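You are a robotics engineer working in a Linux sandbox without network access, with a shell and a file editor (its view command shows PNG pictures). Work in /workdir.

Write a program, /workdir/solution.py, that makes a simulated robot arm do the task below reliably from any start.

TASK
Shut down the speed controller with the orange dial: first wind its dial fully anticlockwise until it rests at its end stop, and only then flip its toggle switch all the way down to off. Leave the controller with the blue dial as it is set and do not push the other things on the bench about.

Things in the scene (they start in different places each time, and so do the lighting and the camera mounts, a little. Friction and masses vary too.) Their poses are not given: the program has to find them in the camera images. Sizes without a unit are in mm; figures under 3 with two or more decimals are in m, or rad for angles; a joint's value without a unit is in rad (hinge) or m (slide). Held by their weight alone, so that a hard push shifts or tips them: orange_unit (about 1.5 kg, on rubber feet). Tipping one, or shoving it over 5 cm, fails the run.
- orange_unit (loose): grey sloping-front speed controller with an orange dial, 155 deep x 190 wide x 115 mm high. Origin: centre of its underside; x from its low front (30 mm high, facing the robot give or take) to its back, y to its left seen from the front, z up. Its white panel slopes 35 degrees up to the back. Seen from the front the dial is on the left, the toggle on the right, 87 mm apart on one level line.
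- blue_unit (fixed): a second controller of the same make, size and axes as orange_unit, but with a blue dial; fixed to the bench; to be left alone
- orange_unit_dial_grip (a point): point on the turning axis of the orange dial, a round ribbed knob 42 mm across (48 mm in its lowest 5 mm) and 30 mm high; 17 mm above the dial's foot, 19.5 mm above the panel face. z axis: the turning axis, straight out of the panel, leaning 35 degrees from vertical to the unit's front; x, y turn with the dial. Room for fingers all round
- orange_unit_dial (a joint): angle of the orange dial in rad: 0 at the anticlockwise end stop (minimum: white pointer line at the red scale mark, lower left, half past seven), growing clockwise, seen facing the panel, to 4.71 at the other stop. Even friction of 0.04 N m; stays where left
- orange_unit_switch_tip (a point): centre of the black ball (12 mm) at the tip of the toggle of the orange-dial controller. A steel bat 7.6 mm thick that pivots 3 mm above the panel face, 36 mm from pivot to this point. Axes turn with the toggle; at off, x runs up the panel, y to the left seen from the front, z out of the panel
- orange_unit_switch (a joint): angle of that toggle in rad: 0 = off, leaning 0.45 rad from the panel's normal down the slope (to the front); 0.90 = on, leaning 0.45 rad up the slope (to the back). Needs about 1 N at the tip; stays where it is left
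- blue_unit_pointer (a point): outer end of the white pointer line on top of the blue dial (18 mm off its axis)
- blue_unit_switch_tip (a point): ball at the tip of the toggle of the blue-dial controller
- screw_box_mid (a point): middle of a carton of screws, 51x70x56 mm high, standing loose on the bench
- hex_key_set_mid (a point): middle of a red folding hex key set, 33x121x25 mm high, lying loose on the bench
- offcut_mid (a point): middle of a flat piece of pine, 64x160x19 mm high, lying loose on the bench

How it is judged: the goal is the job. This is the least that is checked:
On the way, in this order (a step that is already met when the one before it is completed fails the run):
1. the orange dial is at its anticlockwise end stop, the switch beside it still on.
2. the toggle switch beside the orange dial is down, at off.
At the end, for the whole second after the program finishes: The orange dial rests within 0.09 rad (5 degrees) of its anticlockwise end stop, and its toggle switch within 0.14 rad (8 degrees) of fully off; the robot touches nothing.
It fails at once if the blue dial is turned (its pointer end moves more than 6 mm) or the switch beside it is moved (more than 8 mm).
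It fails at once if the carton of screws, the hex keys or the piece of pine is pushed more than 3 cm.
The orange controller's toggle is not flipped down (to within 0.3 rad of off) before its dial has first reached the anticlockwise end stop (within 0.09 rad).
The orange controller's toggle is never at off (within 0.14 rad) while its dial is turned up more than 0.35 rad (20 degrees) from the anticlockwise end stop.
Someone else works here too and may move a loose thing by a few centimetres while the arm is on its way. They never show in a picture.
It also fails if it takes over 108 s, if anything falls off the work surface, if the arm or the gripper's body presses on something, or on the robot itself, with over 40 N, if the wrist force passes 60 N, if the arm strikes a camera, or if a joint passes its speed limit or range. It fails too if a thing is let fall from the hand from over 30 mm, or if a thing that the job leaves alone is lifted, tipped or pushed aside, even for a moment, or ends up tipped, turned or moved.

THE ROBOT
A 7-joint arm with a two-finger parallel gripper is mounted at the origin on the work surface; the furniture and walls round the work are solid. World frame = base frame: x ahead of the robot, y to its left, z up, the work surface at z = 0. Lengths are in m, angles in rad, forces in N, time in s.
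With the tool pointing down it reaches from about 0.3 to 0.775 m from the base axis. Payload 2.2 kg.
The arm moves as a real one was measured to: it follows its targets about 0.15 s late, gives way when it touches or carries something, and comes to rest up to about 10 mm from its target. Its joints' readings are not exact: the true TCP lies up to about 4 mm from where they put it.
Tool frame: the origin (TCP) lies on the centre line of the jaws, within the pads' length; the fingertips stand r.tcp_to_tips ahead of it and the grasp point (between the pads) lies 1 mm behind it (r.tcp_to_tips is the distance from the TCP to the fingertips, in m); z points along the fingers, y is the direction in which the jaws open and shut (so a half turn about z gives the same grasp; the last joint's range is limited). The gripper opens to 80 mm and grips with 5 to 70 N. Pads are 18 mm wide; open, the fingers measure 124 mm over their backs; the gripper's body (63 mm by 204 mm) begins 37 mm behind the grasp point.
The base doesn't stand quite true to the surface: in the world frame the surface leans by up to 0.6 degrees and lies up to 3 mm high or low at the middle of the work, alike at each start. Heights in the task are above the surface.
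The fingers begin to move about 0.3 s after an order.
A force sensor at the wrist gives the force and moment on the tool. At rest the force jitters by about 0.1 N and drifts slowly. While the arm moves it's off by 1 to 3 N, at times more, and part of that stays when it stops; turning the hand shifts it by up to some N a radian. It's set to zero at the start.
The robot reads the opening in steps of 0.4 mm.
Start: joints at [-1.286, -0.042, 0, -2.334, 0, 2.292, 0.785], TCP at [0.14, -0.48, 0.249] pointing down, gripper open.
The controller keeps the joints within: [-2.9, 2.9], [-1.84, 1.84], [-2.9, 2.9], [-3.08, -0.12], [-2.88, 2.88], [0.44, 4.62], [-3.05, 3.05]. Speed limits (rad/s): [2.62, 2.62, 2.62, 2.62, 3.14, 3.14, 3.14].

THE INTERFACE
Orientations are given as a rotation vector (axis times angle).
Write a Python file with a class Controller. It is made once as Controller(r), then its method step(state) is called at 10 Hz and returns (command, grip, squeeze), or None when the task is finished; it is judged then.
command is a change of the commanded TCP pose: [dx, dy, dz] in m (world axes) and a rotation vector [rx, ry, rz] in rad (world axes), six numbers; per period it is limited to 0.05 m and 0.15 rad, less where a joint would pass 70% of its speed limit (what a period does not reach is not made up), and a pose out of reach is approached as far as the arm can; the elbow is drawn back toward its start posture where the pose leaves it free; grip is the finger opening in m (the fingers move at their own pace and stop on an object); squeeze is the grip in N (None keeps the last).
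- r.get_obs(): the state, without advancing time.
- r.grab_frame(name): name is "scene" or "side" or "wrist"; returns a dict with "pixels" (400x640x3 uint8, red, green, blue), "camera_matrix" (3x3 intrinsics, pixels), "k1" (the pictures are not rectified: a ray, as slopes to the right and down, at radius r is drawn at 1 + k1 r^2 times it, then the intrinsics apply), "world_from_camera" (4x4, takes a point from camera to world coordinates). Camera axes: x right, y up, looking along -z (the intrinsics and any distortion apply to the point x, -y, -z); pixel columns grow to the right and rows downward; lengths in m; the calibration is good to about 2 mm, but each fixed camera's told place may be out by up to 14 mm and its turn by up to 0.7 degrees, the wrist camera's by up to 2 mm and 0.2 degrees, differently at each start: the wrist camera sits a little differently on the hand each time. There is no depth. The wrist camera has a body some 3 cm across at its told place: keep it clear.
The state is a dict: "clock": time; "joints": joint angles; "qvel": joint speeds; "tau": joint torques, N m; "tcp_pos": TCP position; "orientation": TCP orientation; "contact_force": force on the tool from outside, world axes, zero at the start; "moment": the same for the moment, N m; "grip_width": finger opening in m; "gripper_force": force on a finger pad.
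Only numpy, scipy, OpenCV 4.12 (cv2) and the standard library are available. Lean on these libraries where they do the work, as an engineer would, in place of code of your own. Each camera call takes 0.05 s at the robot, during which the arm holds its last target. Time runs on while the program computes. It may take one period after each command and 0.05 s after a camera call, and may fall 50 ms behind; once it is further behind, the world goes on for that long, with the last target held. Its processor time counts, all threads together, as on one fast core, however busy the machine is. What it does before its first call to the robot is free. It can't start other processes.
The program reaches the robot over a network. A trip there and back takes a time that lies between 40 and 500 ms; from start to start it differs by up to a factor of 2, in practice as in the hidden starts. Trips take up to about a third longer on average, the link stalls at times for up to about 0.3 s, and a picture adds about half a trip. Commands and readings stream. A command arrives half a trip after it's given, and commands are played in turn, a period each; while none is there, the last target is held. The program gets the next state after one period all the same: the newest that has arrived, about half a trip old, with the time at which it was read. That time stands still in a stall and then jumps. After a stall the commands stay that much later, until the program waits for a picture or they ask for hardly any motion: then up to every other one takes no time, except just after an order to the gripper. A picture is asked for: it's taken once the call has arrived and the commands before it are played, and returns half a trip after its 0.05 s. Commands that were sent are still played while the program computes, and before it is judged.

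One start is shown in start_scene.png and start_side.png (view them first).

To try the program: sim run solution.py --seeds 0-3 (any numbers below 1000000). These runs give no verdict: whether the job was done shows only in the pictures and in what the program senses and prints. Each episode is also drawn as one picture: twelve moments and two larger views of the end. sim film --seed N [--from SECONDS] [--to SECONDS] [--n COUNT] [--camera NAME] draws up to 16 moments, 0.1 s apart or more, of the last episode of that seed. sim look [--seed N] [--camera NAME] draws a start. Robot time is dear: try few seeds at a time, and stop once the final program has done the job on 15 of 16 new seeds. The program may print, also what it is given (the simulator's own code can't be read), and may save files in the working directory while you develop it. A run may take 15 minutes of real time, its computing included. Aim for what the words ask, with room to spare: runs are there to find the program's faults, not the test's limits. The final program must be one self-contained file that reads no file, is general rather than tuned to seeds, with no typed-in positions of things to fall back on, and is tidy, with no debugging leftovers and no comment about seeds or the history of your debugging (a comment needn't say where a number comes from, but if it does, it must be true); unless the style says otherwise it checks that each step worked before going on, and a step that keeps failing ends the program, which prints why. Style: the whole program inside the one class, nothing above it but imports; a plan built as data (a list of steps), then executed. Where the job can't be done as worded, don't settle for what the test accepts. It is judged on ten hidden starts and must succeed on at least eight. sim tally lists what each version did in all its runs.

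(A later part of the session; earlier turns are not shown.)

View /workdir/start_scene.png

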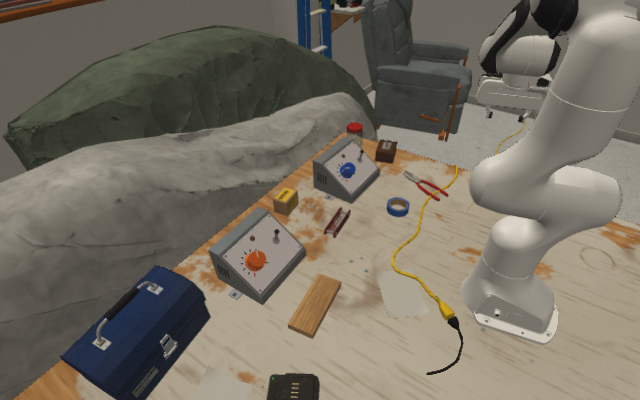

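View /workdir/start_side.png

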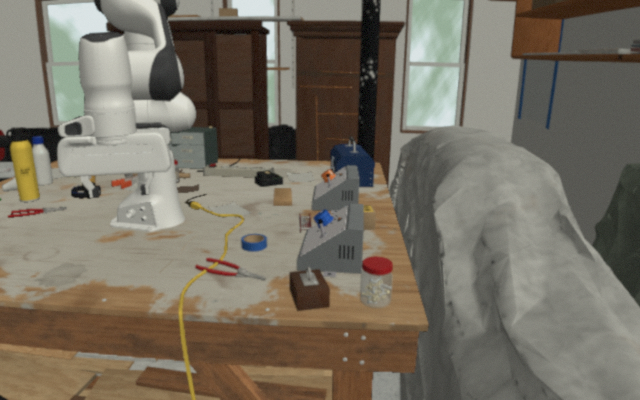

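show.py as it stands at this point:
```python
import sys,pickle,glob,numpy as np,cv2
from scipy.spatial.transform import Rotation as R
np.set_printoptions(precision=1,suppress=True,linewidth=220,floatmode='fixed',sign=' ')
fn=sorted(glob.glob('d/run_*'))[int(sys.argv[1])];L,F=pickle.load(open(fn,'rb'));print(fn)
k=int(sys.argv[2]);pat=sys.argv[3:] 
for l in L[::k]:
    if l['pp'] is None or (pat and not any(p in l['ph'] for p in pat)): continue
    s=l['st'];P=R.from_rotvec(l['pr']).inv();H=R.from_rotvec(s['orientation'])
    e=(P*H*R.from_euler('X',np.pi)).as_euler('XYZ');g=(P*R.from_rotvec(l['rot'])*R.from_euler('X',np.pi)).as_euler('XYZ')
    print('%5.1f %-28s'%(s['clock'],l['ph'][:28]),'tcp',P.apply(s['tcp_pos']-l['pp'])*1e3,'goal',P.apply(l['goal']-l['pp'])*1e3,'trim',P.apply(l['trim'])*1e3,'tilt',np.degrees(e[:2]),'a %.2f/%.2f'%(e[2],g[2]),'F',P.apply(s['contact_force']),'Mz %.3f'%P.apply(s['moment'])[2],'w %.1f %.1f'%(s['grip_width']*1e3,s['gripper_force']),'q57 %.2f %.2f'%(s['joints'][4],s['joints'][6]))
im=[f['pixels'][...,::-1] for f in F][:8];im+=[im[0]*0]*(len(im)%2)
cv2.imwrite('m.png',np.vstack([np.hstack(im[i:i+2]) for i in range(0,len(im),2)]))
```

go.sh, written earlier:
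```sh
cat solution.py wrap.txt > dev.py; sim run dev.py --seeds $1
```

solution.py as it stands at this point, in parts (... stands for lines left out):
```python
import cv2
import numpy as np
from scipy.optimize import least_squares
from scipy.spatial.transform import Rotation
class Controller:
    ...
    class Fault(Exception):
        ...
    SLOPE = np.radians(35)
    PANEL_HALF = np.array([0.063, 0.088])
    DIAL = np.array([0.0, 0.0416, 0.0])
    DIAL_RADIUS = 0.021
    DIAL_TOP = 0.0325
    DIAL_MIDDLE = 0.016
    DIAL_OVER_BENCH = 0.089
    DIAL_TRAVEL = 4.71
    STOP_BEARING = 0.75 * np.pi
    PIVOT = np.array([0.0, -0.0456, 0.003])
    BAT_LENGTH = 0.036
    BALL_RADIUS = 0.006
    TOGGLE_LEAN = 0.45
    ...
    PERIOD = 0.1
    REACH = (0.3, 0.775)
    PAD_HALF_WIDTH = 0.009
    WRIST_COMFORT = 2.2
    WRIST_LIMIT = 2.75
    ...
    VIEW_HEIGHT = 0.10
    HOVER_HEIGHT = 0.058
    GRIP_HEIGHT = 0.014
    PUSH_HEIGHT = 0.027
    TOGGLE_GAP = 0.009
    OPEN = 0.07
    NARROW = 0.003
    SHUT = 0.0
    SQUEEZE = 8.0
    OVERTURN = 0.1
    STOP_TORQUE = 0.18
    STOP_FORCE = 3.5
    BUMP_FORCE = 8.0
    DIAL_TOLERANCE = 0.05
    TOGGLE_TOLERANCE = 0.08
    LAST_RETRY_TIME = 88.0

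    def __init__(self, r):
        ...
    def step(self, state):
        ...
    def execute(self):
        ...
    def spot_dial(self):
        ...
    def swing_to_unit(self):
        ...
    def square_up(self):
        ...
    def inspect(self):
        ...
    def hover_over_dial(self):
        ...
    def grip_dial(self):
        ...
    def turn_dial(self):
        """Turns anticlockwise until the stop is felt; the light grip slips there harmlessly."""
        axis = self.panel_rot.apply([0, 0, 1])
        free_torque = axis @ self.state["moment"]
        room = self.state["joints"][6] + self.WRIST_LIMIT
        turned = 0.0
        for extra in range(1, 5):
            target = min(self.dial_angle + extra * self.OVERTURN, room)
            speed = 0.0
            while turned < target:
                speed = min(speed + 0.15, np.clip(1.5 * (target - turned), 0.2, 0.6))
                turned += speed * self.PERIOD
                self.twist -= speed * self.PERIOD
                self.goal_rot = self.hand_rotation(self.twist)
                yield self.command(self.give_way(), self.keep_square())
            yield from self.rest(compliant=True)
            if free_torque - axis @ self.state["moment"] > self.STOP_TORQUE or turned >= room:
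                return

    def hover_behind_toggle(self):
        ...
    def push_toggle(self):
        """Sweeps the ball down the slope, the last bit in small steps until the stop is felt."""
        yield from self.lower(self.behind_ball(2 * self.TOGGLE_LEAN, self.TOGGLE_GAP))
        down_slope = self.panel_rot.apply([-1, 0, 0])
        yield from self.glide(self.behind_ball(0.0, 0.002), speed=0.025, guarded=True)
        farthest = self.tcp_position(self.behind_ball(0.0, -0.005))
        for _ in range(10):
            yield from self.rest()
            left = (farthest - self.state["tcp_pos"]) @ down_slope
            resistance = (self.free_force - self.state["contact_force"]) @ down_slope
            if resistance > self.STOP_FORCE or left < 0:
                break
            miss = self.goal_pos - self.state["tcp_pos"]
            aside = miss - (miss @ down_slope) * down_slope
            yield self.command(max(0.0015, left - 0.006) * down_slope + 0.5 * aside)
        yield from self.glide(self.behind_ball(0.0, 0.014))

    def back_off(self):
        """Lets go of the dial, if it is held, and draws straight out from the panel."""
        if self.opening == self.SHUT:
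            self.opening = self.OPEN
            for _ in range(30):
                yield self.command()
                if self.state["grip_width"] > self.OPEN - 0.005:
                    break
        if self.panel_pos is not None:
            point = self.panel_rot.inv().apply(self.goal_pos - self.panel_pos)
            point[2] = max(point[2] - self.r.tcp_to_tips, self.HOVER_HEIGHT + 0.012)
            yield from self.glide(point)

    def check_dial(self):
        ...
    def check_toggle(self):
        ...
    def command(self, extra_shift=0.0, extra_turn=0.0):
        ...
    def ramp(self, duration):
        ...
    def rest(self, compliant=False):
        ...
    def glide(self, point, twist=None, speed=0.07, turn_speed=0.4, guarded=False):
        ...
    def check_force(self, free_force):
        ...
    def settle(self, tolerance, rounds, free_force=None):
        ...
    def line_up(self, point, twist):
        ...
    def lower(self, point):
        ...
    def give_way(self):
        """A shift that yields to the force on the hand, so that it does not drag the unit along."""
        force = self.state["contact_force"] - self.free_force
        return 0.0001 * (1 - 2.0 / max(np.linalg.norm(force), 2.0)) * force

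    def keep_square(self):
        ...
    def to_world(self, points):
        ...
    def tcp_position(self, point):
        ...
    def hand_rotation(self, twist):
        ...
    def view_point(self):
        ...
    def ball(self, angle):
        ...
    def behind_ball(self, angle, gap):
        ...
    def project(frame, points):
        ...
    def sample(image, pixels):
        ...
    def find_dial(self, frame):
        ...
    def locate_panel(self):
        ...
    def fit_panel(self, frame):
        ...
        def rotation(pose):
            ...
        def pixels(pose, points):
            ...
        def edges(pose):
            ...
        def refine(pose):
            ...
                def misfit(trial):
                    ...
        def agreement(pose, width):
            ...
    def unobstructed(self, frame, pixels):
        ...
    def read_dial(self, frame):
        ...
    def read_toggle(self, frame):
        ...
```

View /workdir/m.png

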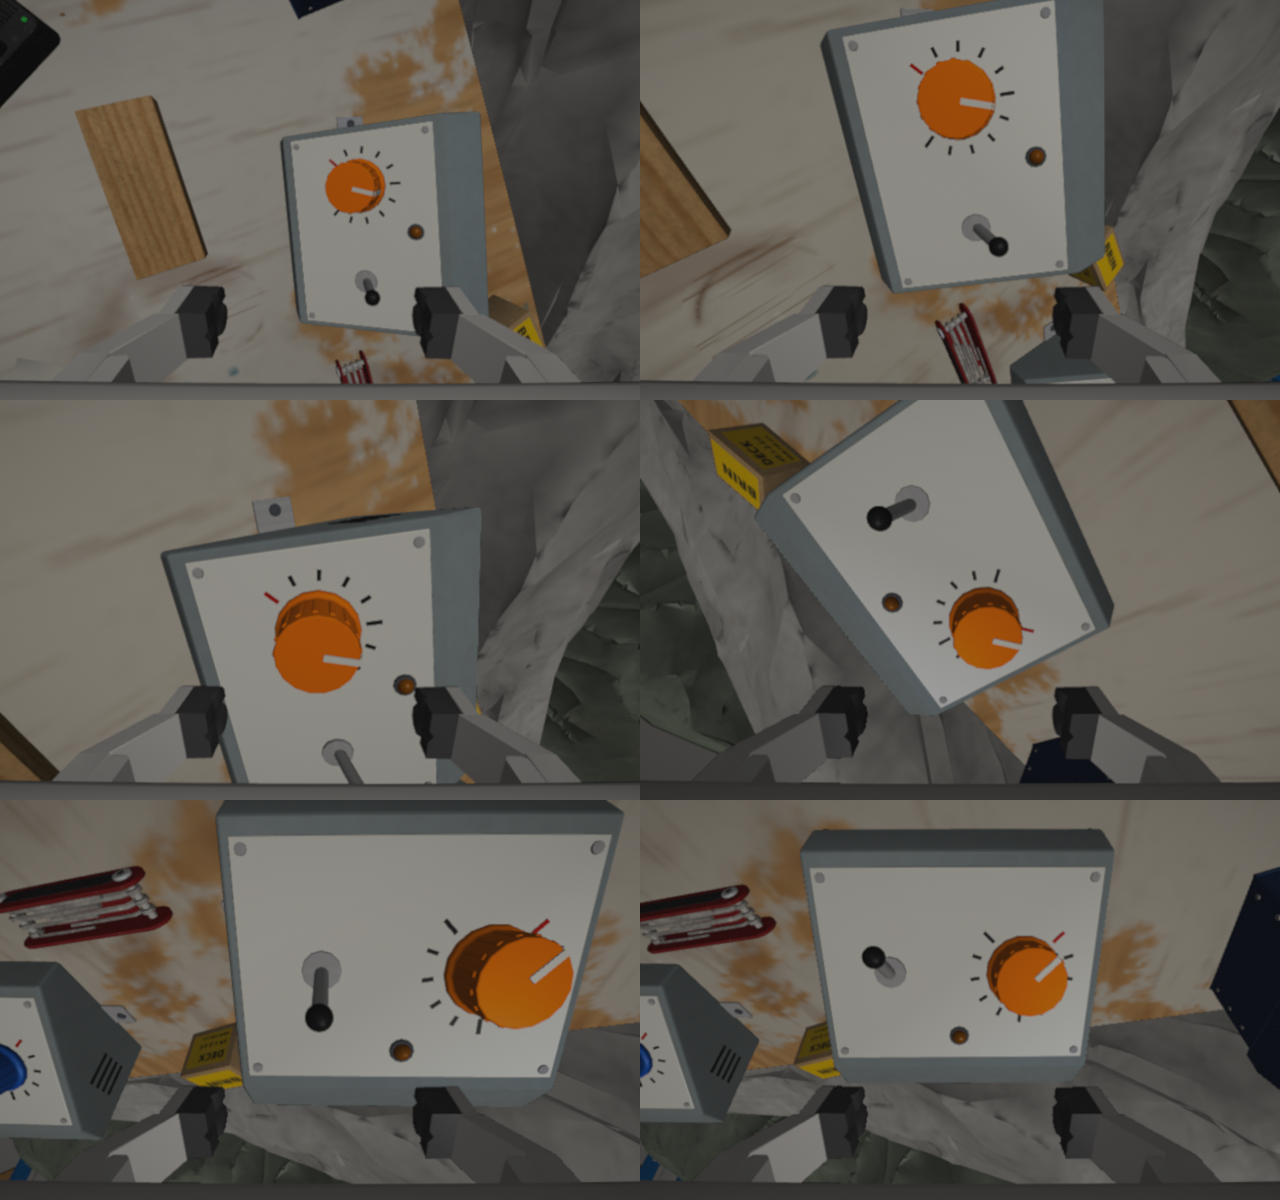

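```bash
cd /workdir; python3 show.py -2 3 grip turn push back | cut -c1-210
```

View /workdir/pics/film_6_1.png

```text
d/run_17992241742.pkl
 14.2 grip_dial/lower/glide        tcp [-1.4 41.7 68.2] goal [-1.5 40.9 66.2] trim [ 2.0 -2.3 -2.7] tilt [ 0.7 -0.1] a -0.77/-0.77 F [ 0.3  0.9  0.3] Mz 0.009 w 69.9 0.0 q57 1.57 -0.57
 14.5 grip_dial/lower/glide        tcp [-1.4 41.7 68.2] goal [-1.2 41.1 57.7] trim [ 2.0 -2.3 -2.7] tilt [ 0.7 -0.1] a -0.77/-0.77 F [ 0.4  1.2  0.5] Mz -0.001 w 69.9 0.0 q57 1.57 -0.57
 14.8 grip_dial/lower/glide        tcp [-1.1 42.1 67.2] goal [-0.7 41.3 44.1] trim [ 2.0 -2.3 -2.7] tilt [ 0.7 -0.1] a -0.77/-0.77 F [ 0.7  1.1  1.3] Mz 0.002 w 69.9 0.0 q57 1.58 -0.57
 15.1 grip_dial/lower/glide        tcp [-0.9 42.8 59.5] goal [-0.2 41.5 31.5] trim [ 2.0 -2.3 -2.7] tilt [ 0.8 -0.3] a -0.77/-0.77 F [ 0.2  0.7  0.7] Mz 0.002 w 69.9 0.0 q57 1.61 -0.60
 15.4 grip_dial/lower/glide        tcp [-0.6 42.8 47.3] goal [-0.0 41.6 26.0] trim [ 2.0 -2.3 -2.7] tilt [ 0.7 -0.4] a -0.77/-0.77 F [ 0.5  0.6  1.7] Mz -0.006 w 69.9 0.0 q57 1.65 -0.64
 15.7 grip_dial/lower/settle/rest  tcp [-0.1 43.0 34.4] goal [-0.0 41.6 22.0] trim [ 2.0 -2.3  1.3] tilt [ 0.7 -0.4] a -0.77/-0.77 F [ 0.1  0.9  0.1] Mz -0.004 w 69.9 0.0 q57 1.69 -0.67
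 16.0 grip_dial/lower/settle/rest  tcp [  0.3  42.5  27.4] goal [-0.0 41.6 22.0] trim [ 2.0 -2.3  1.3] tilt [ 0.5 -0.4] a -0.77/-0.77 F [ 0.5  0.8  0.5] Mz -0.007 w 69.9 0.0 q57 1.71 -0.69
 16.3 grip_dial/lower/settle       tcp [  0.8  42.5  27.0] goal [-0.0 41.6 22.0] trim [ 1.6 -2.7 -1.0] tilt [ 0.5 -0.4] a -0.77/-0.77 F [ 0.3  0.8  0.6] Mz -0.002 w 69.9 0.0 q57 1.72 -0.69
 16.6 grip_dial/lower/settle/rest  tcp [  1.0  43.0  26.8] goal [-0.0 41.6 22.0] trim [ 1.3 -3.1 -3.2] tilt [ 0.5 -0.4] a -0.77/-0.77 F [ 0.5  1.0  0.7] Mz -0.006 w 69.9 0.0 q57 1.72 -0.69
 16.9 grip_dial/lower/settle/rest  tcp [  1.0  43.0  26.2] goal [-0.0 41.6 22.0] trim [ 1.3 -3.1 -3.2] tilt [ 0.4 -0.4] a -0.77/-0.77 F [ 0.8  0.7  0.9] Mz -0.006 w 69.9 0.0 q57 1.72 -0.70
 17.2 grip_dial/lower/settle/rest  tcp [  0.2  42.6  22.4] goal [-0.0 41.6 22.0] trim [ 1.3 -3.1 -3.2] tilt [ 0.2 -0.1] a -0.77/-0.77 F [ 0.2  1.4  0.5] Mz -0.002 w 69.9 0.0 q57 1.73 -0.70
 17.5 grip_dial                    tcp [  0.3  42.1  22.5] goal [-0.0 41.6 22.0] trim [ 1.3 -3.1 -3.2] tilt [ 0.1 -0.1] a -0.77/-0.77 F [ 0.5  0.9  0.5] Mz -0.018 w 69.9 0.0 q57 1.73 -0.70
 17.9 grip_dial                    tcp [  0.2  42.0  22.5] goal [-0.0 41.6 22.0] trim [ 1.3 -3.1 -3.2] tilt [ 0.1 -0.1] a -0.77/-0.77 F [ 0.6  1.1  0.5] Mz -0.010 w 69.9 0.0 q57 1.73 -0.70
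 18.1 grip_dial                    tcp [  0.2  42.0  22.5] goal [-0.0 41.6 22.0] trim [ 1.3 -3.1 -3.2] tilt [ 0.0 -0.0] a -0.77/-0.77 F [ 0.3  0.9  0.5] Mz -0.014 w 69.9 0.0 q57 1.73 -0.70
 18.4 grip_dial                    tcp [  0.1  41.9  22.6] goal [-0.0 41.6 22.0] trim [ 1.3 -3.1 -3.2] tilt [ 0.0  0.0] a -0.77/-0.77 F [ 0.2  0.9  0.6] Mz -0.005 w 49.1 0.0 q57 1.73 -0.70
 18.7 turn_dial                    tcp [-0.8 41.2 22.5] goal [-0.0 41.6 22.0] trim [ 1.4 -2.7 -2.2] tilt [-0.1  0.2] a -0.77/-0.68 F [ 0.1  2.3  4.7] Mz -0.036 w 41.6 8.0 q57 1.73 -0.70
 19.0 turn_dial                    tcp [-0.8 41.3 22.5] goal [-0.0 41.6 22.0] trim [ 1.3 -2.5 -1.4] tilt [-0.2  0.2] a -0.77/-0.50 F [-0.1  2.0  5.4] Mz -0.068 w 41.6 8.0 q57 1.74 -0.70
 19.4 turn_dial                    tcp [-0.8 41.3 22.5] goal [-0.0 41.6 22.0] trim [ 1.2 -2.4 -0.8] tilt [-0.2  0.2] a -0.69/-0.32 F [ 0.4  2.0  3.8] Mz -0.070 w 41.6 8.0 q57 1.74 -0.78
 19.6 turn_dial                    tcp [-0.8 41.3 22.6] goal [-0.0 41.6 22.0] trim [ 1.3 -2.3 -0.7] tilt [-0.4  0.1] a -0.55/-0.14 F [ 0.7  1.6  2.6] Mz -0.060 w 41.6 8.0 q57 1.75 -0.93
 20.0 turn_dial                    tcp [-0.8 41.3 22.6] goal [-0.0 41.6 22.0] trim [ 1.3 -2.3 -0.7] tilt [-0.6  0.1] a -0.34/0.04 F [ 1.5  1.9  0.2] Mz -0.048 w 41.6 8.0 q57 1.76 -1.14
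 20.3 turn_dial                    tcp [-0.8 41.3 22.7] goal [-0.0 41.6 22.0] trim [ 1.3 -2.3 -0.8] tilt [-0.7  0.2] a -0.16/0.22 F [ 1.6  2.3 -2.0] Mz -0.051 w 41.6 8.0 q57 1.76 -1.33
 20.5 turn_dial                    tcp [-0.8 41.3 22.7] goal [-0.0 41.6 22.0] trim [ 1.3 -2.2 -0.8] tilt [-0.7  0.1] a -0.03/0.40 F [-0.3  3.4 -0.7] Mz -0.049 w 41.6 8.0 q57 1.76 -1.46
 20.8 turn_dial                    tcp [-0.8 41.3 22.6] goal [-0.0 41.6 22.0] trim [ 1.2 -1.6 -0.5] tilt [-0.5 -0.0] a 0.18/0.58 F [-0.2  4.8  3.0] Mz -0.048 w 41.6 8.0 q57 1.76 -1.66
 21.1 turn_dial                    tcp [-0.8 41.3 22.5] goal [-0.0 41.6 22.0] trim [ 1.0 -0.5  0.4] tilt [-0.4 -0.1] a 0.36/0.73 F [ 0.1  7.2  5.7] Mz -0.040 w 41.6 8.0 q57 1.76 -1.85
 21.5 turn_dial                    tcp [-0.9 41.3 22.5] goal [-0.0 41.6 22.0] trim [ 1.0  1.0  2.1] tilt [-0.3 -0.2] a 0.56/0.83 F [ 0.5  7.6  8.7] Mz -0.020 w 41.6 8.0 q57 1.76 -2.04
 21.8 turn_dial                    tcp [-0.9 41.3 22.5] goal [-0.0 41.6 22.0] trim [ 0.9  2.4  3.8] tilt [-0.3 -0.3] a 0.71/0.89 F [ 0.4  6.6  7.4] Mz -0.015 w 41.6 8.0 q57 1.76 -2.19
 22.0 turn_dial                    tcp [-0.9 41.4 22.5] goal [-0.0 41.6 22.0] trim [ 0.9  3.4  4.9] tilt [-0.3 -0.3] a 0.80/0.95 F [ 0.4  5.2  4.3] Mz -0.013 w 41.6 8.0 q57 1.76 -2.29
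 22.3 turn_dial/rest               tcp [-0.9 41.4 22.6] goal [-0.0 41.6 22.0] trim [ 0.8  4.1  5.3] tilt [-0.3 -0.3] a 0.86/0.99 F [ 0.1  4.6  2.0] Mz -0.013 w 41.6 8.0 q57 1.76 -2.35
 22.6 turn_dial/rest               tcp [-0.9 41.4 22.6] goal [-0.0 41.6 22.0] trim [ 0.8  4.3  5.3] tilt [-0.3 -0.3] a 0.92/0.99 F [-0.5  2.2  0.9] Mz -0.258 w 41.6 8.0 q57 1.76 -2.40
 22.9 turn_dial/rest               tcp [-1.0 41.4 22.6] goal [-0.0 41.6 22.0] trim [ 0.8  4.3  5.3] tilt [-0.3 -0.3] a 0.96/0.99 F [-0.2  1.7  0.3] Mz -0.314 w 41.6 8.0 q57 1.76 -2.44
 23.2 back_off                     tcp [-1.0 41.4 22.6] goal [-0.0 41.6 22.0] trim [ 0.8  4.3  5.3] tilt [-0.3 -0.3] a 0.96/0.99 F [-0.2  2.2  0.5] Mz -0.339 w 41.6 8.0 q57 1.76 -2.45
 23.5 back_off                     tcp [-1.0 41.4 22.6] goal [-0.0 41.6 22.0] trim [ 0.8  4.3  5.3] tilt [-0.3 -0.3] a 0.96/0.99 F [-0.2  2.2  0.8] Mz -0.340 w 41.6 8.0 q57 1.76 -2.45
 23.8 back_off                     tcp [-1.0 41.4 22.6] goal [-0.0 41.6 22.0] trim [ 0.8  4.3  5.3] tilt [-0.3 -0.3] a 0.96/0.99 F [-0.2  2.2  0.6] Mz -0.340 w 41.6 8.0 q57 1.76 -2.45
 24.1 back_off/glide               tcp [-1.4 42.8 22.2] goal [-0.0 41.6 23.6] trim [ 0.8  4.3  5.3] tilt [-0.1 -0.2] a 0.98/0.99 F [-0.6  3.1  0.5] Mz 0.035 w 68.8 0.0 q57 1.76 -2.46
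 24.4 back_off/glide               tcp [-1.3 43.1 22.1] goal [-0.0 41.6 41.7] trim [ 0.8  4.3  5.3] tilt [-0.1 -0.2] a 0.98/0.99 F [-0.6  3.1  0.4] Mz 0.037 w 69.9 0.0 q57 1.76 -2.46
 24.8 back_off/glide               tcp [-1.3 42.7 23.2] goal [-0.0 41.6 65.9] trim [ 0.8  4.3  5.3] tilt [-0.1 -0.3] a 0.98/0.99 F [-0.4  3.4 -0.7] Mz 0.030 w 69.9 0.0 q57 1.76 -2.46
 25.0 back_off/glide               tcp [-1.0 39.8 37.4] goal [-0.0 41.6 78.0] trim [ 0.8  4.3  5.3] tilt [-0.4 -0.4] a 1.00/0.99 F [-0.6  2.9 -0.2] Mz 0.035 w 69.9 0.0 q57 1.72 -2.45
 34.2 push_toggle/lower/glide      tcp [ 39.8 -44.6  68.5] goal [ 38.4 -45.4  64.1] trim [ 2.1 -3.4 -1.8] tilt [-0.2 -1.0] a 0.00/0.00 F [ 0.3  2.1  1.1] Mz 0.007 w 3.4 0.0 q57 1.25 -1.12
 34.5 push_toggle/lower/glide      tcp [ 39.9 -44.7  68.5] goal [ 38.9 -45.5  53.0] trim [ 2.1 -3.4 -1.8] tilt [-0.2 -1.1] a 0.00/0.00 F [ 0.4  2.2  0.8] Mz -0.001 w 3.0 0.0 q57 1.25 -1.12
 34.8 push_toggle/lower/glide      tcp [ 39.5 -43.9  67.2] goal [ 39.5 -45.6  41.9] trim [ 2.1 -3.4 -1.8] tilt [-0.2 -1.0] a 0.00/0.00 F [ 0.2  1.7  1.0] Mz 0.006 w 3.0 0.0 q57 1.25 -1.12
 35.1 push_toggle/lower/settle/res tcp [ 39.2 -42.5  55.3] goal [ 39.7 -45.6  35.0] trim [ 2.1 -3.4  2.2] tilt [ 0.0 -0.6] a 0.00/0.00 F [ 0.5  1.6  0.9] Mz 0.009 w 3.0 0.0 q57 1.25 -1.12
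 35.4 push_toggle/lower/settle/res tcp [ 39.4 -43.1  43.6] goal [ 39.7 -45.6  35.0] trim [ 2.1 -3.4  2.2] tilt [ 0.1 -0.3] a 0.00/0.00 F [ 1.2  2.4  0.7] Mz 0.006 w 3.0 0.0 q57 1.25 -1.12
 35.7 push_toggle/lower/settle/res tcp [ 39.8 -44.2  40.6] goal [ 39.7 -45.6  35.0] trim [ 2.1 -3.4  2.2] tilt [ 0.1 -0.3] a 0.00/0.00 F [ 0.5  2.0  0.7] Mz 0.004 w 3.0 0.0 q57 1.25 -1.12
 36.0 push_toggle/lower/settle     tcp [ 40.1 -44.4  40.9] goal [ 39.7 -45.6  35.0] trim [ 1.7 -4.4 -3.0] tilt [ 0.0 -0.4] a -0.00/0.00 F [ 0.5  2.0  1.1] Mz 0.014 w 3.0 0.0 q57 1.25 -1.12
 36.3 push_toggle/lower/settle/res tcp [ 40.4 -44.5  41.0] goal [ 39.7 -45.6  35.0] trim [ 1.7 -4.4 -3.0] tilt [ 0.0 -0.4] a -0.00/0.00 F [ 0.4  2.1  0.7] Mz 0.007 w 3.0 0.0 q57 1.25 -1.12
 36.6 push_toggle/lower/settle/res tcp [ 39.8 -44.3  37.0] goal [ 39.7 -45.6  35.0] trim [ 1.7 -4.4 -3.0] tilt [-0.0 -0.3] a -0.00/0.00 F [ 0.1  2.4  1.0] Mz 0.005 w 3.0 0.0 q57 1.25 -1.12
 37.0 push_toggle/lower/settle/res tcp [ 39.9 -45.4  35.5] goal [ 39.7 -45.6  35.0] trim [ 1.7 -4.4 -3.0] tilt [-0.1 -0.3] a -0.01/0.00 F [ 0.4  1.7  0.8] Mz 0.012 w 3.0 0.0 q57 1.25 -1.12
 37.2 push_toggle/glide            tcp [ 40.3 -45.4  35.7] goal [ 39.3 -45.6  35.0] trim [ 1.7 -4.4 -3.0] tilt [-0.1 -0.4] a -0.01/0.00 F [ 0.6  2.0  0.6] Mz 0.009 w 3.0 0.0 q57 1.25 -1.12
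 37.5 push_toggle/glide            tcp [ 40.5 -45.5  35.8] goal [ 34.8 -45.6  35.0] trim [ 1.7 -4.4 -3.0] tilt [-0.1 -0.5] a -0.01/0.00 F [ 0.5  2.1  0.8] Mz 0.004 w 3.0 0.0 q57 1.25 -1.12
 37.8 push_toggle/glide            tcp [ 40.3 -45.6  35.7] goal [ 26.8 -45.6  35.0] trim [ 1.7 -4.4 -3.0] tilt [-0.2 -0.5] a -0.01/0.00 F [ 0.9  2.2  0.8] Mz 0.004 w 3.0 0.0 q57 1.25 -1.12
 38.1 push_toggle/glide            tcp [ 36.8 -47.1  34.9] goal [ 17.3 -45.6  35.0] trim [ 1.7 -4.4 -3.0] tilt [-0.2 -0.4] a -0.01/0.00 F [ 0.3  2.2  1.3] Mz 0.006 w 3.0 0.0 q57 1.25 -1.12
 38.4 push_toggle/glide            tcp [ 28.8 -48.3  33.9] goal [  8.6 -45.6  35.0] trim [ 1.7 -4.4 -3.0] tilt [-0.0 -0.1] a -0.01/0.00 F [ 0.7  2.9  0.9] Mz 0.008 w 3.0 0.0 q57 1.25 -1.14
 38.7 push_toggle/glide            tcp [ 22.5 -49.2  34.9] goal [  2.7 -45.6  35.0] trim [ 1.7 -4.4 -3.0] tilt [-0.1 -0.3] a -0.01/0.00 F [ 3.0  2.1  3.7] Mz -0.003 w 3.0 1.2 q57 1.27 -1.17
 38.9 push_toggle/rest             tcp [ 16.1 -49.4  35.5] goal [  1.3 -45.6  35.0] trim [ 1.7 -4.4 -3.0] tilt [-0.1 -0.2] a -0.01/0.00 F [ 1.5  2.2  2.4] Mz 0.001 w 3.0 0.8 q57 1.29 -1.19
 39.3 push_toggle/rest             tcp [  6.3 -49.1  35.2] goal [  1.3 -45.6  35.0] trim [ 1.7 -4.4 -3.0] tilt [-0.1 -0.2] a -0.01/0.00 F [ 1.3  2.3  1.5] Mz 0.005 w 3.0 0.5 q57 1.31 -1.23
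 39.6 push_toggle/rest             tcp [  5.4 -49.0  35.1] goal [  1.3 -45.6  35.0] trim [ 1.7 -4.4 -3.0] tilt [-0.1 -0.2] a -0.00/0.00 F [ 1.6  1.5  1.6] Mz 0.006 w 3.0 0.4 q57 1.32 -1.24
 39.9 push_toggle/rest             tcp [  5.2 -48.9  35.0] goal [  1.3 -45.6  35.0] trim [-3.1 -2.7 -3.0] tilt [-0.1 -0.2] a -0.00/0.00 F [ 1.5  1.7  1.3] Mz 0.005 w 3.0 0.4 q57 1.32 -1.24
 40.2 push_toggle/rest             tcp [  5.2 -48.9  35.0] goal [  1.3 -45.6  35.0] trim [-3.1 -2.7 -3.0] tilt [-0.1 -0.2] a -0.00/0.00 F [ 1.4  1.8  1.5] Mz 0.011 w 3.0 0.4 q57 1.32 -1.24
 40.5 push_toggle/rest             tcp [  0.7 -48.2  34.5] goal [  1.3 -45.6  35.0] trim [-3.1 -2.7 -3.0] tilt [-0.2 -0.3] a -0.01/0.00 F [ 1.3  1.2  0.2] Mz 0.012 w 3.0 0.6 q57 1.34 -1.26
 40.8 push_toggle                  tcp [  0.5 -48.2  34.4] goal [  1.3 -45.6  35.0] trim [-4.6 -1.5 -2.7] tilt [-0.2 -0.3] a -0.01/0.00 F [ 1.8  1.2  0.8] Mz 0.014 w 3.0 0.5 q57 1.34 -1.26
 41.1 push_toggle/rest             tcp [  0.5 -48.2  34.4] goal [  1.3 -45.6  35.0] trim [-4.6 -1.5 -2.7] tilt [-0.2 -0.3] a -0.01/0.00 F [ 1.9  1.0  0.8] Mz 0.024 w 3.0 0.5 q57 1.34 -1.26
 41.5 push_toggle/rest             tcp [ -0.2 -47.6  34.2] goal [  1.3 -45.6  35.0] trim [-4.6 -1.5 -2.7] tilt [-0.2 -0.3] a -0.01/0.00 F [ 2.1  0.5  1.8] Mz 0.011 w 3.0 0.6 q57 1.35 -1.27
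 41.7 push_toggle/rest             tcp [ -0.7 -47.3  34.1] goal [  1.3 -45.6  35.0] trim [-4.6 -1.5 -2.7] tilt [-0.2 -0.4] a -0.01/0.00 F [ 1.6  0.9  1.3] Mz 0.017 w 3.0 0.6 q57 1.35 -1.27
 42.0 push_toggle/rest             tcp [ -0.7 -47.3  34.1] goal [  1.3 -45.6  35.0] trim [-6.1 -0.6 -2.3] tilt [-0.2 -0.4] a -0.01/0.00 F [ 1.4  1.0  1.2] Mz 0.010 w 3.0 0.6 q57 1.35 -1.28
 42.3 push_toggle/rest             tcp [ -0.7 -47.3  34.1] goal [  1.3 -45.6  35.0] trim [-6.1 -0.6 -2.3] tilt [-0.2 -0.4] a -0.01/0.00 F [ 1.8  1.0  1.0] Mz 0.014 w 3.0 0.6 q57 1.35 -1.28
 42.7 push_toggle/rest             tcp [ -1.3 -46.8  34.0] goal [  1.3 -45.6  35.0] trim [-6.1 -0.6 -2.3] tilt [-0.2 -0.5] a -0.01/0.00 F [ 2.6  0.4  1.4] Mz 0.019 w 3.0 1.0 q57 1.36 -1.28
 43.0 push_toggle/rest             tcp [ -1.4 -46.8  34.0] goal [  1.3 -45.6  35.0] trim [-7.6 -0.0 -1.8] tilt [-0.2 -0.5] a -0.01/0.00 F [ 2.5  0.4  1.3] Mz 0.013 w 3.0 1.0 q57 1.36 -1.28
 43.2 push_toggle/rest             tcp [ -1.4 -46.8  34.0] goal [  1.3 -45.6  35.0] trim [-7.6 -0.0 -1.8] tilt [-0.2 -0.5] a -0.01/0.00 F [ 2.5  0.4  1.4] Mz 0.017 w 3.0 1.1 q57 1.36 -1.28
 43.5 push_toggle/rest             tcp [ -1.5 -46.8  34.0] goal [  1.3 -45.6  35.0] trim [-7.6 -0.0 -1.8] tilt [-0.3 -0.6] a -0.01/0.00 F [ 3.1 -0.1  1.4] Mz 0.018 w 3.0 1.3 q57 1.37 -1.29
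 43.9 push_toggle                  tcp [ -1.6 -46.8  34.0] goal [  1.3 -45.6  35.0] trim [-9.1  0.6 -1.3] tilt [-0.3 -0.6] a -0.01/0.00 F [ 3.7  0.1  0.9] Mz 0.013 w 3.0 1.4 q57 1.37 -1.29
 44.1 push_toggle/rest             tcp [ -1.7 -46.9  34.1] goal [  1.3 -45.6  35.0] trim [-9.1  0.6 -1.3] tilt [-0.3 -0.6] a -0.01/0.00 F [ 3.2  0.2  1.0] Mz 0.015 w 3.0 1.4 q57 1.37 -1.29
 44.4 push_toggle/rest             tcp [ -1.8 -47.0  34.1] goal [  1.3 -45.6  35.0] trim [-9.1  0.6 -1.3] tilt [-0.4 -0.6] a -0.01/0.00 F [ 4.0  0.3  1.0] Mz 0.013 w 3.0 1.6 q57 1.37 -1.29
 44.7 push_toggle/rest             tcp [ -1.9 -46.9  34.1] goal [  1.3 -45.6  35.0] trim [-9.1  0.6 -1.3] tilt [-0.4 -0.7] a -0.01/0.00 F [ 4.4  0.1  0.8] Mz 0.009 w 3.0 1.8 q57 1.38 -1.30
 45.0 push_toggle/glide            tcp [ -1.9 -47.0  34.1] goal [ 11.5 -45.6  35.0] trim [-9.1  0.6 -1.3] tilt [-0.4 -0.7] a -0.01/0.00 F [ 4.8  0.2  0.9] Mz 0.002 w 3.0 1.8 q57 1.38 -1.30
 45.3 back_off/glide               tcp [ -2.0 -47.0  34.1] goal [ 13.3 -45.6  40.4] trim [-9.1  0.6 -1.3] tilt [-0.4 -0.7] a -0.01/0.00 F [ 4.6  0.1  1.0] Mz 0.011 w 3.0 1.9 q57 1.38 -1.30
 45.6 back_off/glide               tcp [  0.1 -44.9  33.0] goal [ 13.3 -45.6  60.1] trim [-9.1  0.6 -1.3] tilt [-0.3 -0.7] a -0.00/0.00 F [ 0.6  1.6  0.5] Mz 0.002 w 3.0 0.0 q57 1.38 -1.30
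 46.0 back_off/glide               tcp [  2.4 -45.8  34.6] goal [ 13.3 -45.6  76.5] trim [-9.1  0.6 -1.3] tilt [-0.5 -0.8] a 0.00/0.00 F [ 0.5  1.9  0.1] Mz 0.001 w 3.0 0.0 q57 1.38 -1.30
```

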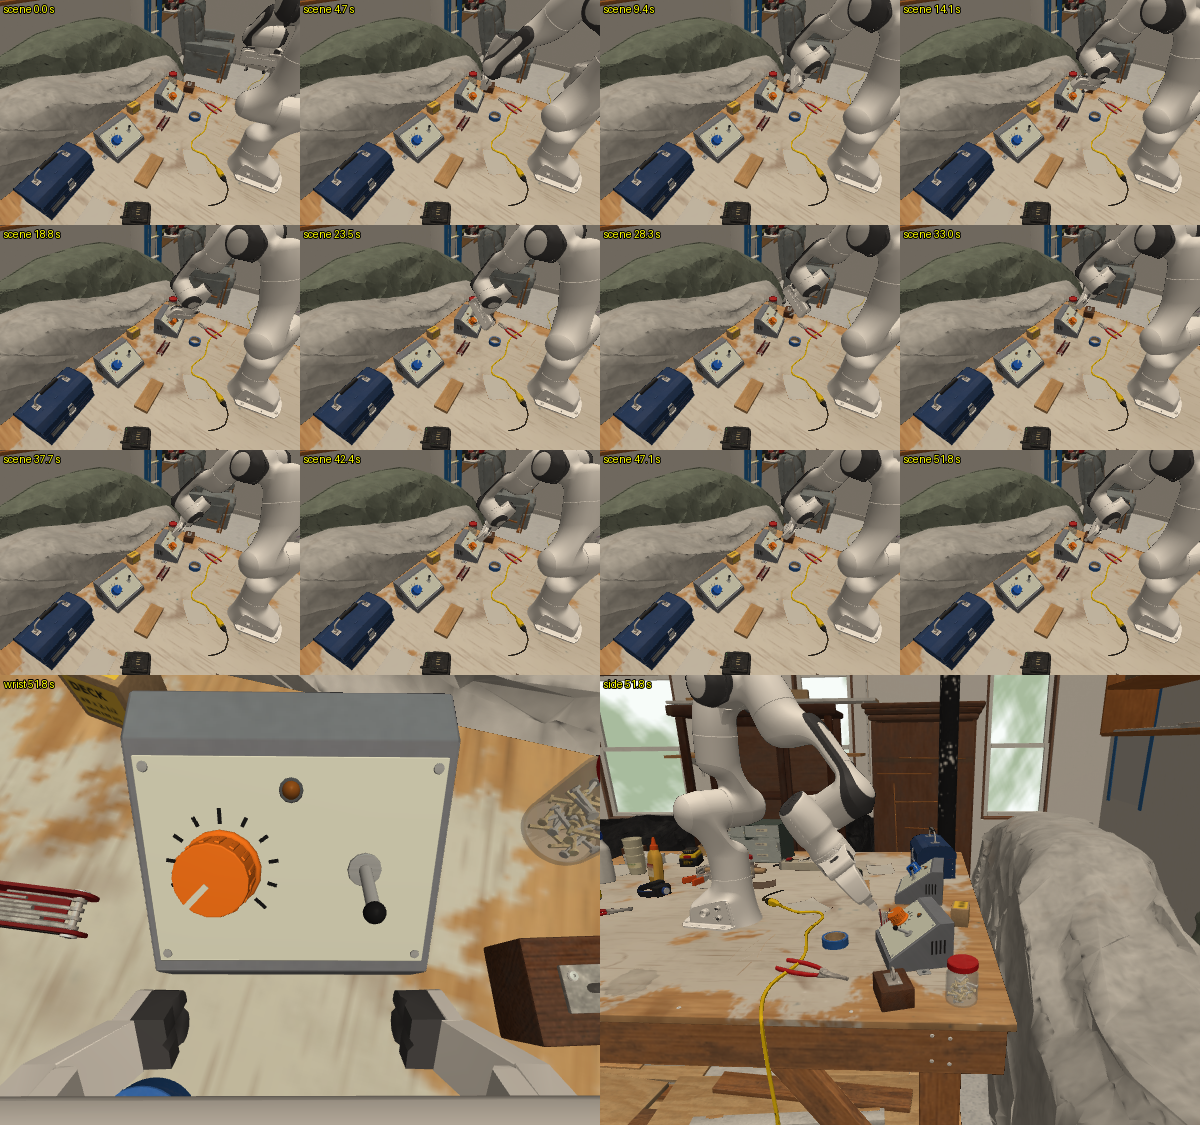

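```bash
cd /workdir; cat > edit.py <<'E'
s=open('solution.py').read()
a=s.index('        down_slope = self.panel_rot.apply([-1, 0, 0])');b=s.index('    def back_off')
s=s[:a]+'''        down_slope = self.panel_rot.apply([-1, 0, 0])

        def aside():
            miss = self.goal_pos - self.state["tcp_pos"]
            return miss - (miss @ down_slope) * down_slope

        start, end = self.goal_pos, self.tcp_position(self.behind_ball(0.0, 0.0))
        for u in self.ramp(3.0):
            self.goal_pos = start + u * (end - start)
            yield self.command(0.07 * aside())
            self.check_force(self.free_force)
        farthest = self.tcp_position(self.behind_ball(0.0, -0.006))
        for _ in range(8):
            yield from self.rest()
            left = (farthest - self.state["tcp_pos"]) @ down_slope
            resistance = (self.free_force - self.state["contact_force"]) @ down_slope
            if resistance > self.STOP_FORCE or left < 0:
                break
            yield self.command(max(0.0022, left - 0.005) * down_slope + 0.3 * aside())
        yield from self.glide(self.behind_ball(0.0, 0.016))

'''+s[b:]
s=s.replace("0.2, 0.6))","0.2, 0.45))").replace("return 0.0001 * (1","return 0.00014 * (1").replace("STOP_FORCE = 3.5","STOP_FORCE = 3.0")
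open('solution.py','w').write(s)
E
python3 edit.py; sh go.sh 3-6
```

```text
seed 3: ran (50.03 s)
  peaks (forces smoothed over 0.04 s; joint_speed as a share of its limit): {'wrist_N': 6.48, 'joint_speed': 0.67}
  printed:
    4.8 [ 0.498  -0.2146  0.082 ] [ 0.0559 -0.6018 -0.0046] dial 1.788 tog 0.86 [-0.49 -0.2   0.15 -2.73  0.12  2.87 -0.1 ]
    8.4 [ 0.4979 -0.2154  0.0811] [ 0.0601 -0.6033 -0.0103] dial 1.783 tog 0.85 [-0.11  0.04 -0.33 -2.58  1.6   2.87 -1.67]
    12.4 [ 0.4982 -0.2158  0.0805] [ 0.0588 -0.6078 -0.0146] dial 1.779 tog 0.85 [-0.21  0.15 -0.07 -2.49  1.88  2.92 -0.47]
    28.2 [ 0.4976 -0.2153  0.0809] [ 0.0603 -0.6071 -0.0094] dial -0.003 tog 0.86 [-0.23  0.09 -0.22 -2.52  1.61  2.87 -2.23]
    33.1 [ 0.4988 -0.2168  0.0806] [ 0.0575 -0.612  -0.0013] the dial's pointer line cannot be seen [-0.45  0.22  0.01 -2.34  1.46  2.86 -1.09]
    47.8 [ 0.498  -0.2158  0.081 ] [ 0.0606 -0.6044 -0.0136] dial 0.001 tog -0.01 [-0.45  0.07  0.02 -2.56  1.73  2.88 -1.36]
    Done: dial at 0.00 rad, toggle at -0.01 rad.
    d/run_17992242200.pkl
seed 4: ran (53.03 s)
  peaks (forces smoothed over 0.04 s; joint_speed as a share of its limit): {'wrist_N': 10.02, 'joint_speed': 0.36}
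  printed:
    6.1 [0.5678 0.2166 0.0755] [-0.2421 -0.6056 -0.0015] dial 2.482 tog 0.85 [ 0.07  0.03  0.34 -2.45 -0.01  2.82 -0.  ]
    10.3 [0.5681 0.2158 0.0746] [-0.2405 -0.6133 -0.0113] dial 2.476 tog 0.86 [ 0.48  0.16 -0.12 -2.41 -1.35  2.84  1.28]
    14.8 [0.5689 0.2167 0.0749] [-0.2418 -0.6081 -0.0143] the toggle's ball cannot be seen [ 0.63  0.39 -0.19 -2.18 -1.27  2.8   1.31]
    31.2 [0.5673 0.2151 0.074 ] [-0.2413 -0.6177 -0.0164] dial 0.006 tog 0.84 [ 0.78  0.25 -0.34 -2.29 -1.16  2.81 -1.4 ]
    36.1 [0.5675 0.215  0.0734] [-0.2405 -0.6157 -0.0194] dial 0.006 tog 0.83 [ 0.56  0.29 -0.3  -2.28 -1.36  2.9  -0.52]
    50.6 [0.5673 0.2154 0.0738] [-0.2412 -0.6196 -0.0145] dial -0.001 tog -0.01 [ 0.47  0.22 -0.07 -2.3  -1.27  2.78 -0.55]
    Done: dial at -0.00 rad, toggle at -0.01 rad.
    d/run_17992242211.pkl
seed 5: ran (59.54 s)
  peaks (forces smoothed over 0.04 s; joint_speed as a share of its limit): {'wrist_N': 8.57, 'joint_speed': 0.7}
  printed:
    4.8 [ 0.4969 -0.2144  0.081 ] [-0.1223 -0.6053 -0.0077] dial 3.201 tog 0.83 [-0.5  -0.17  0.16 -2.7   0.11  2.87 -0.1 ]
    8.3 [ 0.4969 -0.2145  0.0805] [-0.12   -0.6083 -0.008 ] dial 3.199 tog 0.84 [-0.05  0.03 -0.29 -2.57  1.77  3.03 -1.76]
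    16.0 [ 0.494  -0.2153  0.0775] [-0.1188 -0.6167 -0.0123] dial 3.199 tog 0.83 [ 0.13  0.2  -0.36 -2.42  2.2   3.    0.79]
    36.0 [ 0.4965 -0.2136  0.0801] [-0.1199 -0.6125 -0.0075] dial 0.000 tog 0.84 [ 0.08  0.08 -0.46 -2.52  1.88  2.97 -2.44]
    41.4 [ 0.4978 -0.2169  0.0801] [-0.123  -0.612  -0.0013] the dial's pointer line cannot be seen [-0.29  0.22 -0.1  -2.34  1.67  2.97 -1.09]
    57.2 [ 0.497  -0.2159  0.0803] [-0.1197 -0.6102 -0.0106] dial -0.001 tog -0.02 [-0.18  0.08 -0.18 -2.54  2.05  2.96 -1.46]
    Done: dial at -0.00 rad, toggle at -0.02 rad.
    d/run_17992242233.pkl
seed 6: ran (48.65 s)
  peaks (forces smoothed over 0.04 s; joint_speed as a share of its limit): {'wrist_N': 5.67, 'joint_speed': 0.55}
  printed:
    6.0 [0.5346 0.2023 0.0787] [-0.0675 -0.6032 -0.0042] dial 1.798 tog 0.88 [ 0.08 -0.02  0.33 -2.51  0.02  2.84 -0.03]
    9.9 [0.5341 0.2016 0.0776] [-0.0659 -0.6097 -0.0101] dial 1.796 tog 0.89 [ 0.26  0.08  0.02 -2.51 -1.64  2.95  1.48]
    13.9 [0.5345 0.2026 0.0778] [-0.0659 -0.6094 -0.0155] dial 1.800 tog 0.92 [ 0.4   0.29  0.01 -2.31 -1.6   2.87  1.55]
    28.7 [0.5338 0.202  0.0765] [-0.0661 -0.6168 -0.0136] dial 0.003 tog 0.89 [ 0.44  0.14 -0.1  -2.41 -1.4   2.9  -0.6 ]
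    31.3 [0.534  0.2017 0.076 ] [-0.0658 -0.6151 -0.0192] dial 0.006 tog 0.86 [ 0.34  0.22 -0.14 -2.36 -1.59  2.98 -0.52]
    46.5 [0.5338 0.2019 0.0764] [-0.0661 -0.6171 -0.0134] dial 0.002 tog -0.01 [ 0.15  0.15  0.18 -2.41 -1.56  2.91 -0.47]
    Done: dial at 0.00 rad, toggle at -0.01 rad.
    d/run_17992242199.pkl
seed 3 drawn, picture: /workdir/pics/film_10_3.png
seed 4 drawn, picture: /workdir/pics/film_10_4.png
seed 5 drawn, picture: /workdir/pics/film_10_5.png
seed 6 drawn, picture: /workdir/pics/film_10_6.png
4 run
```

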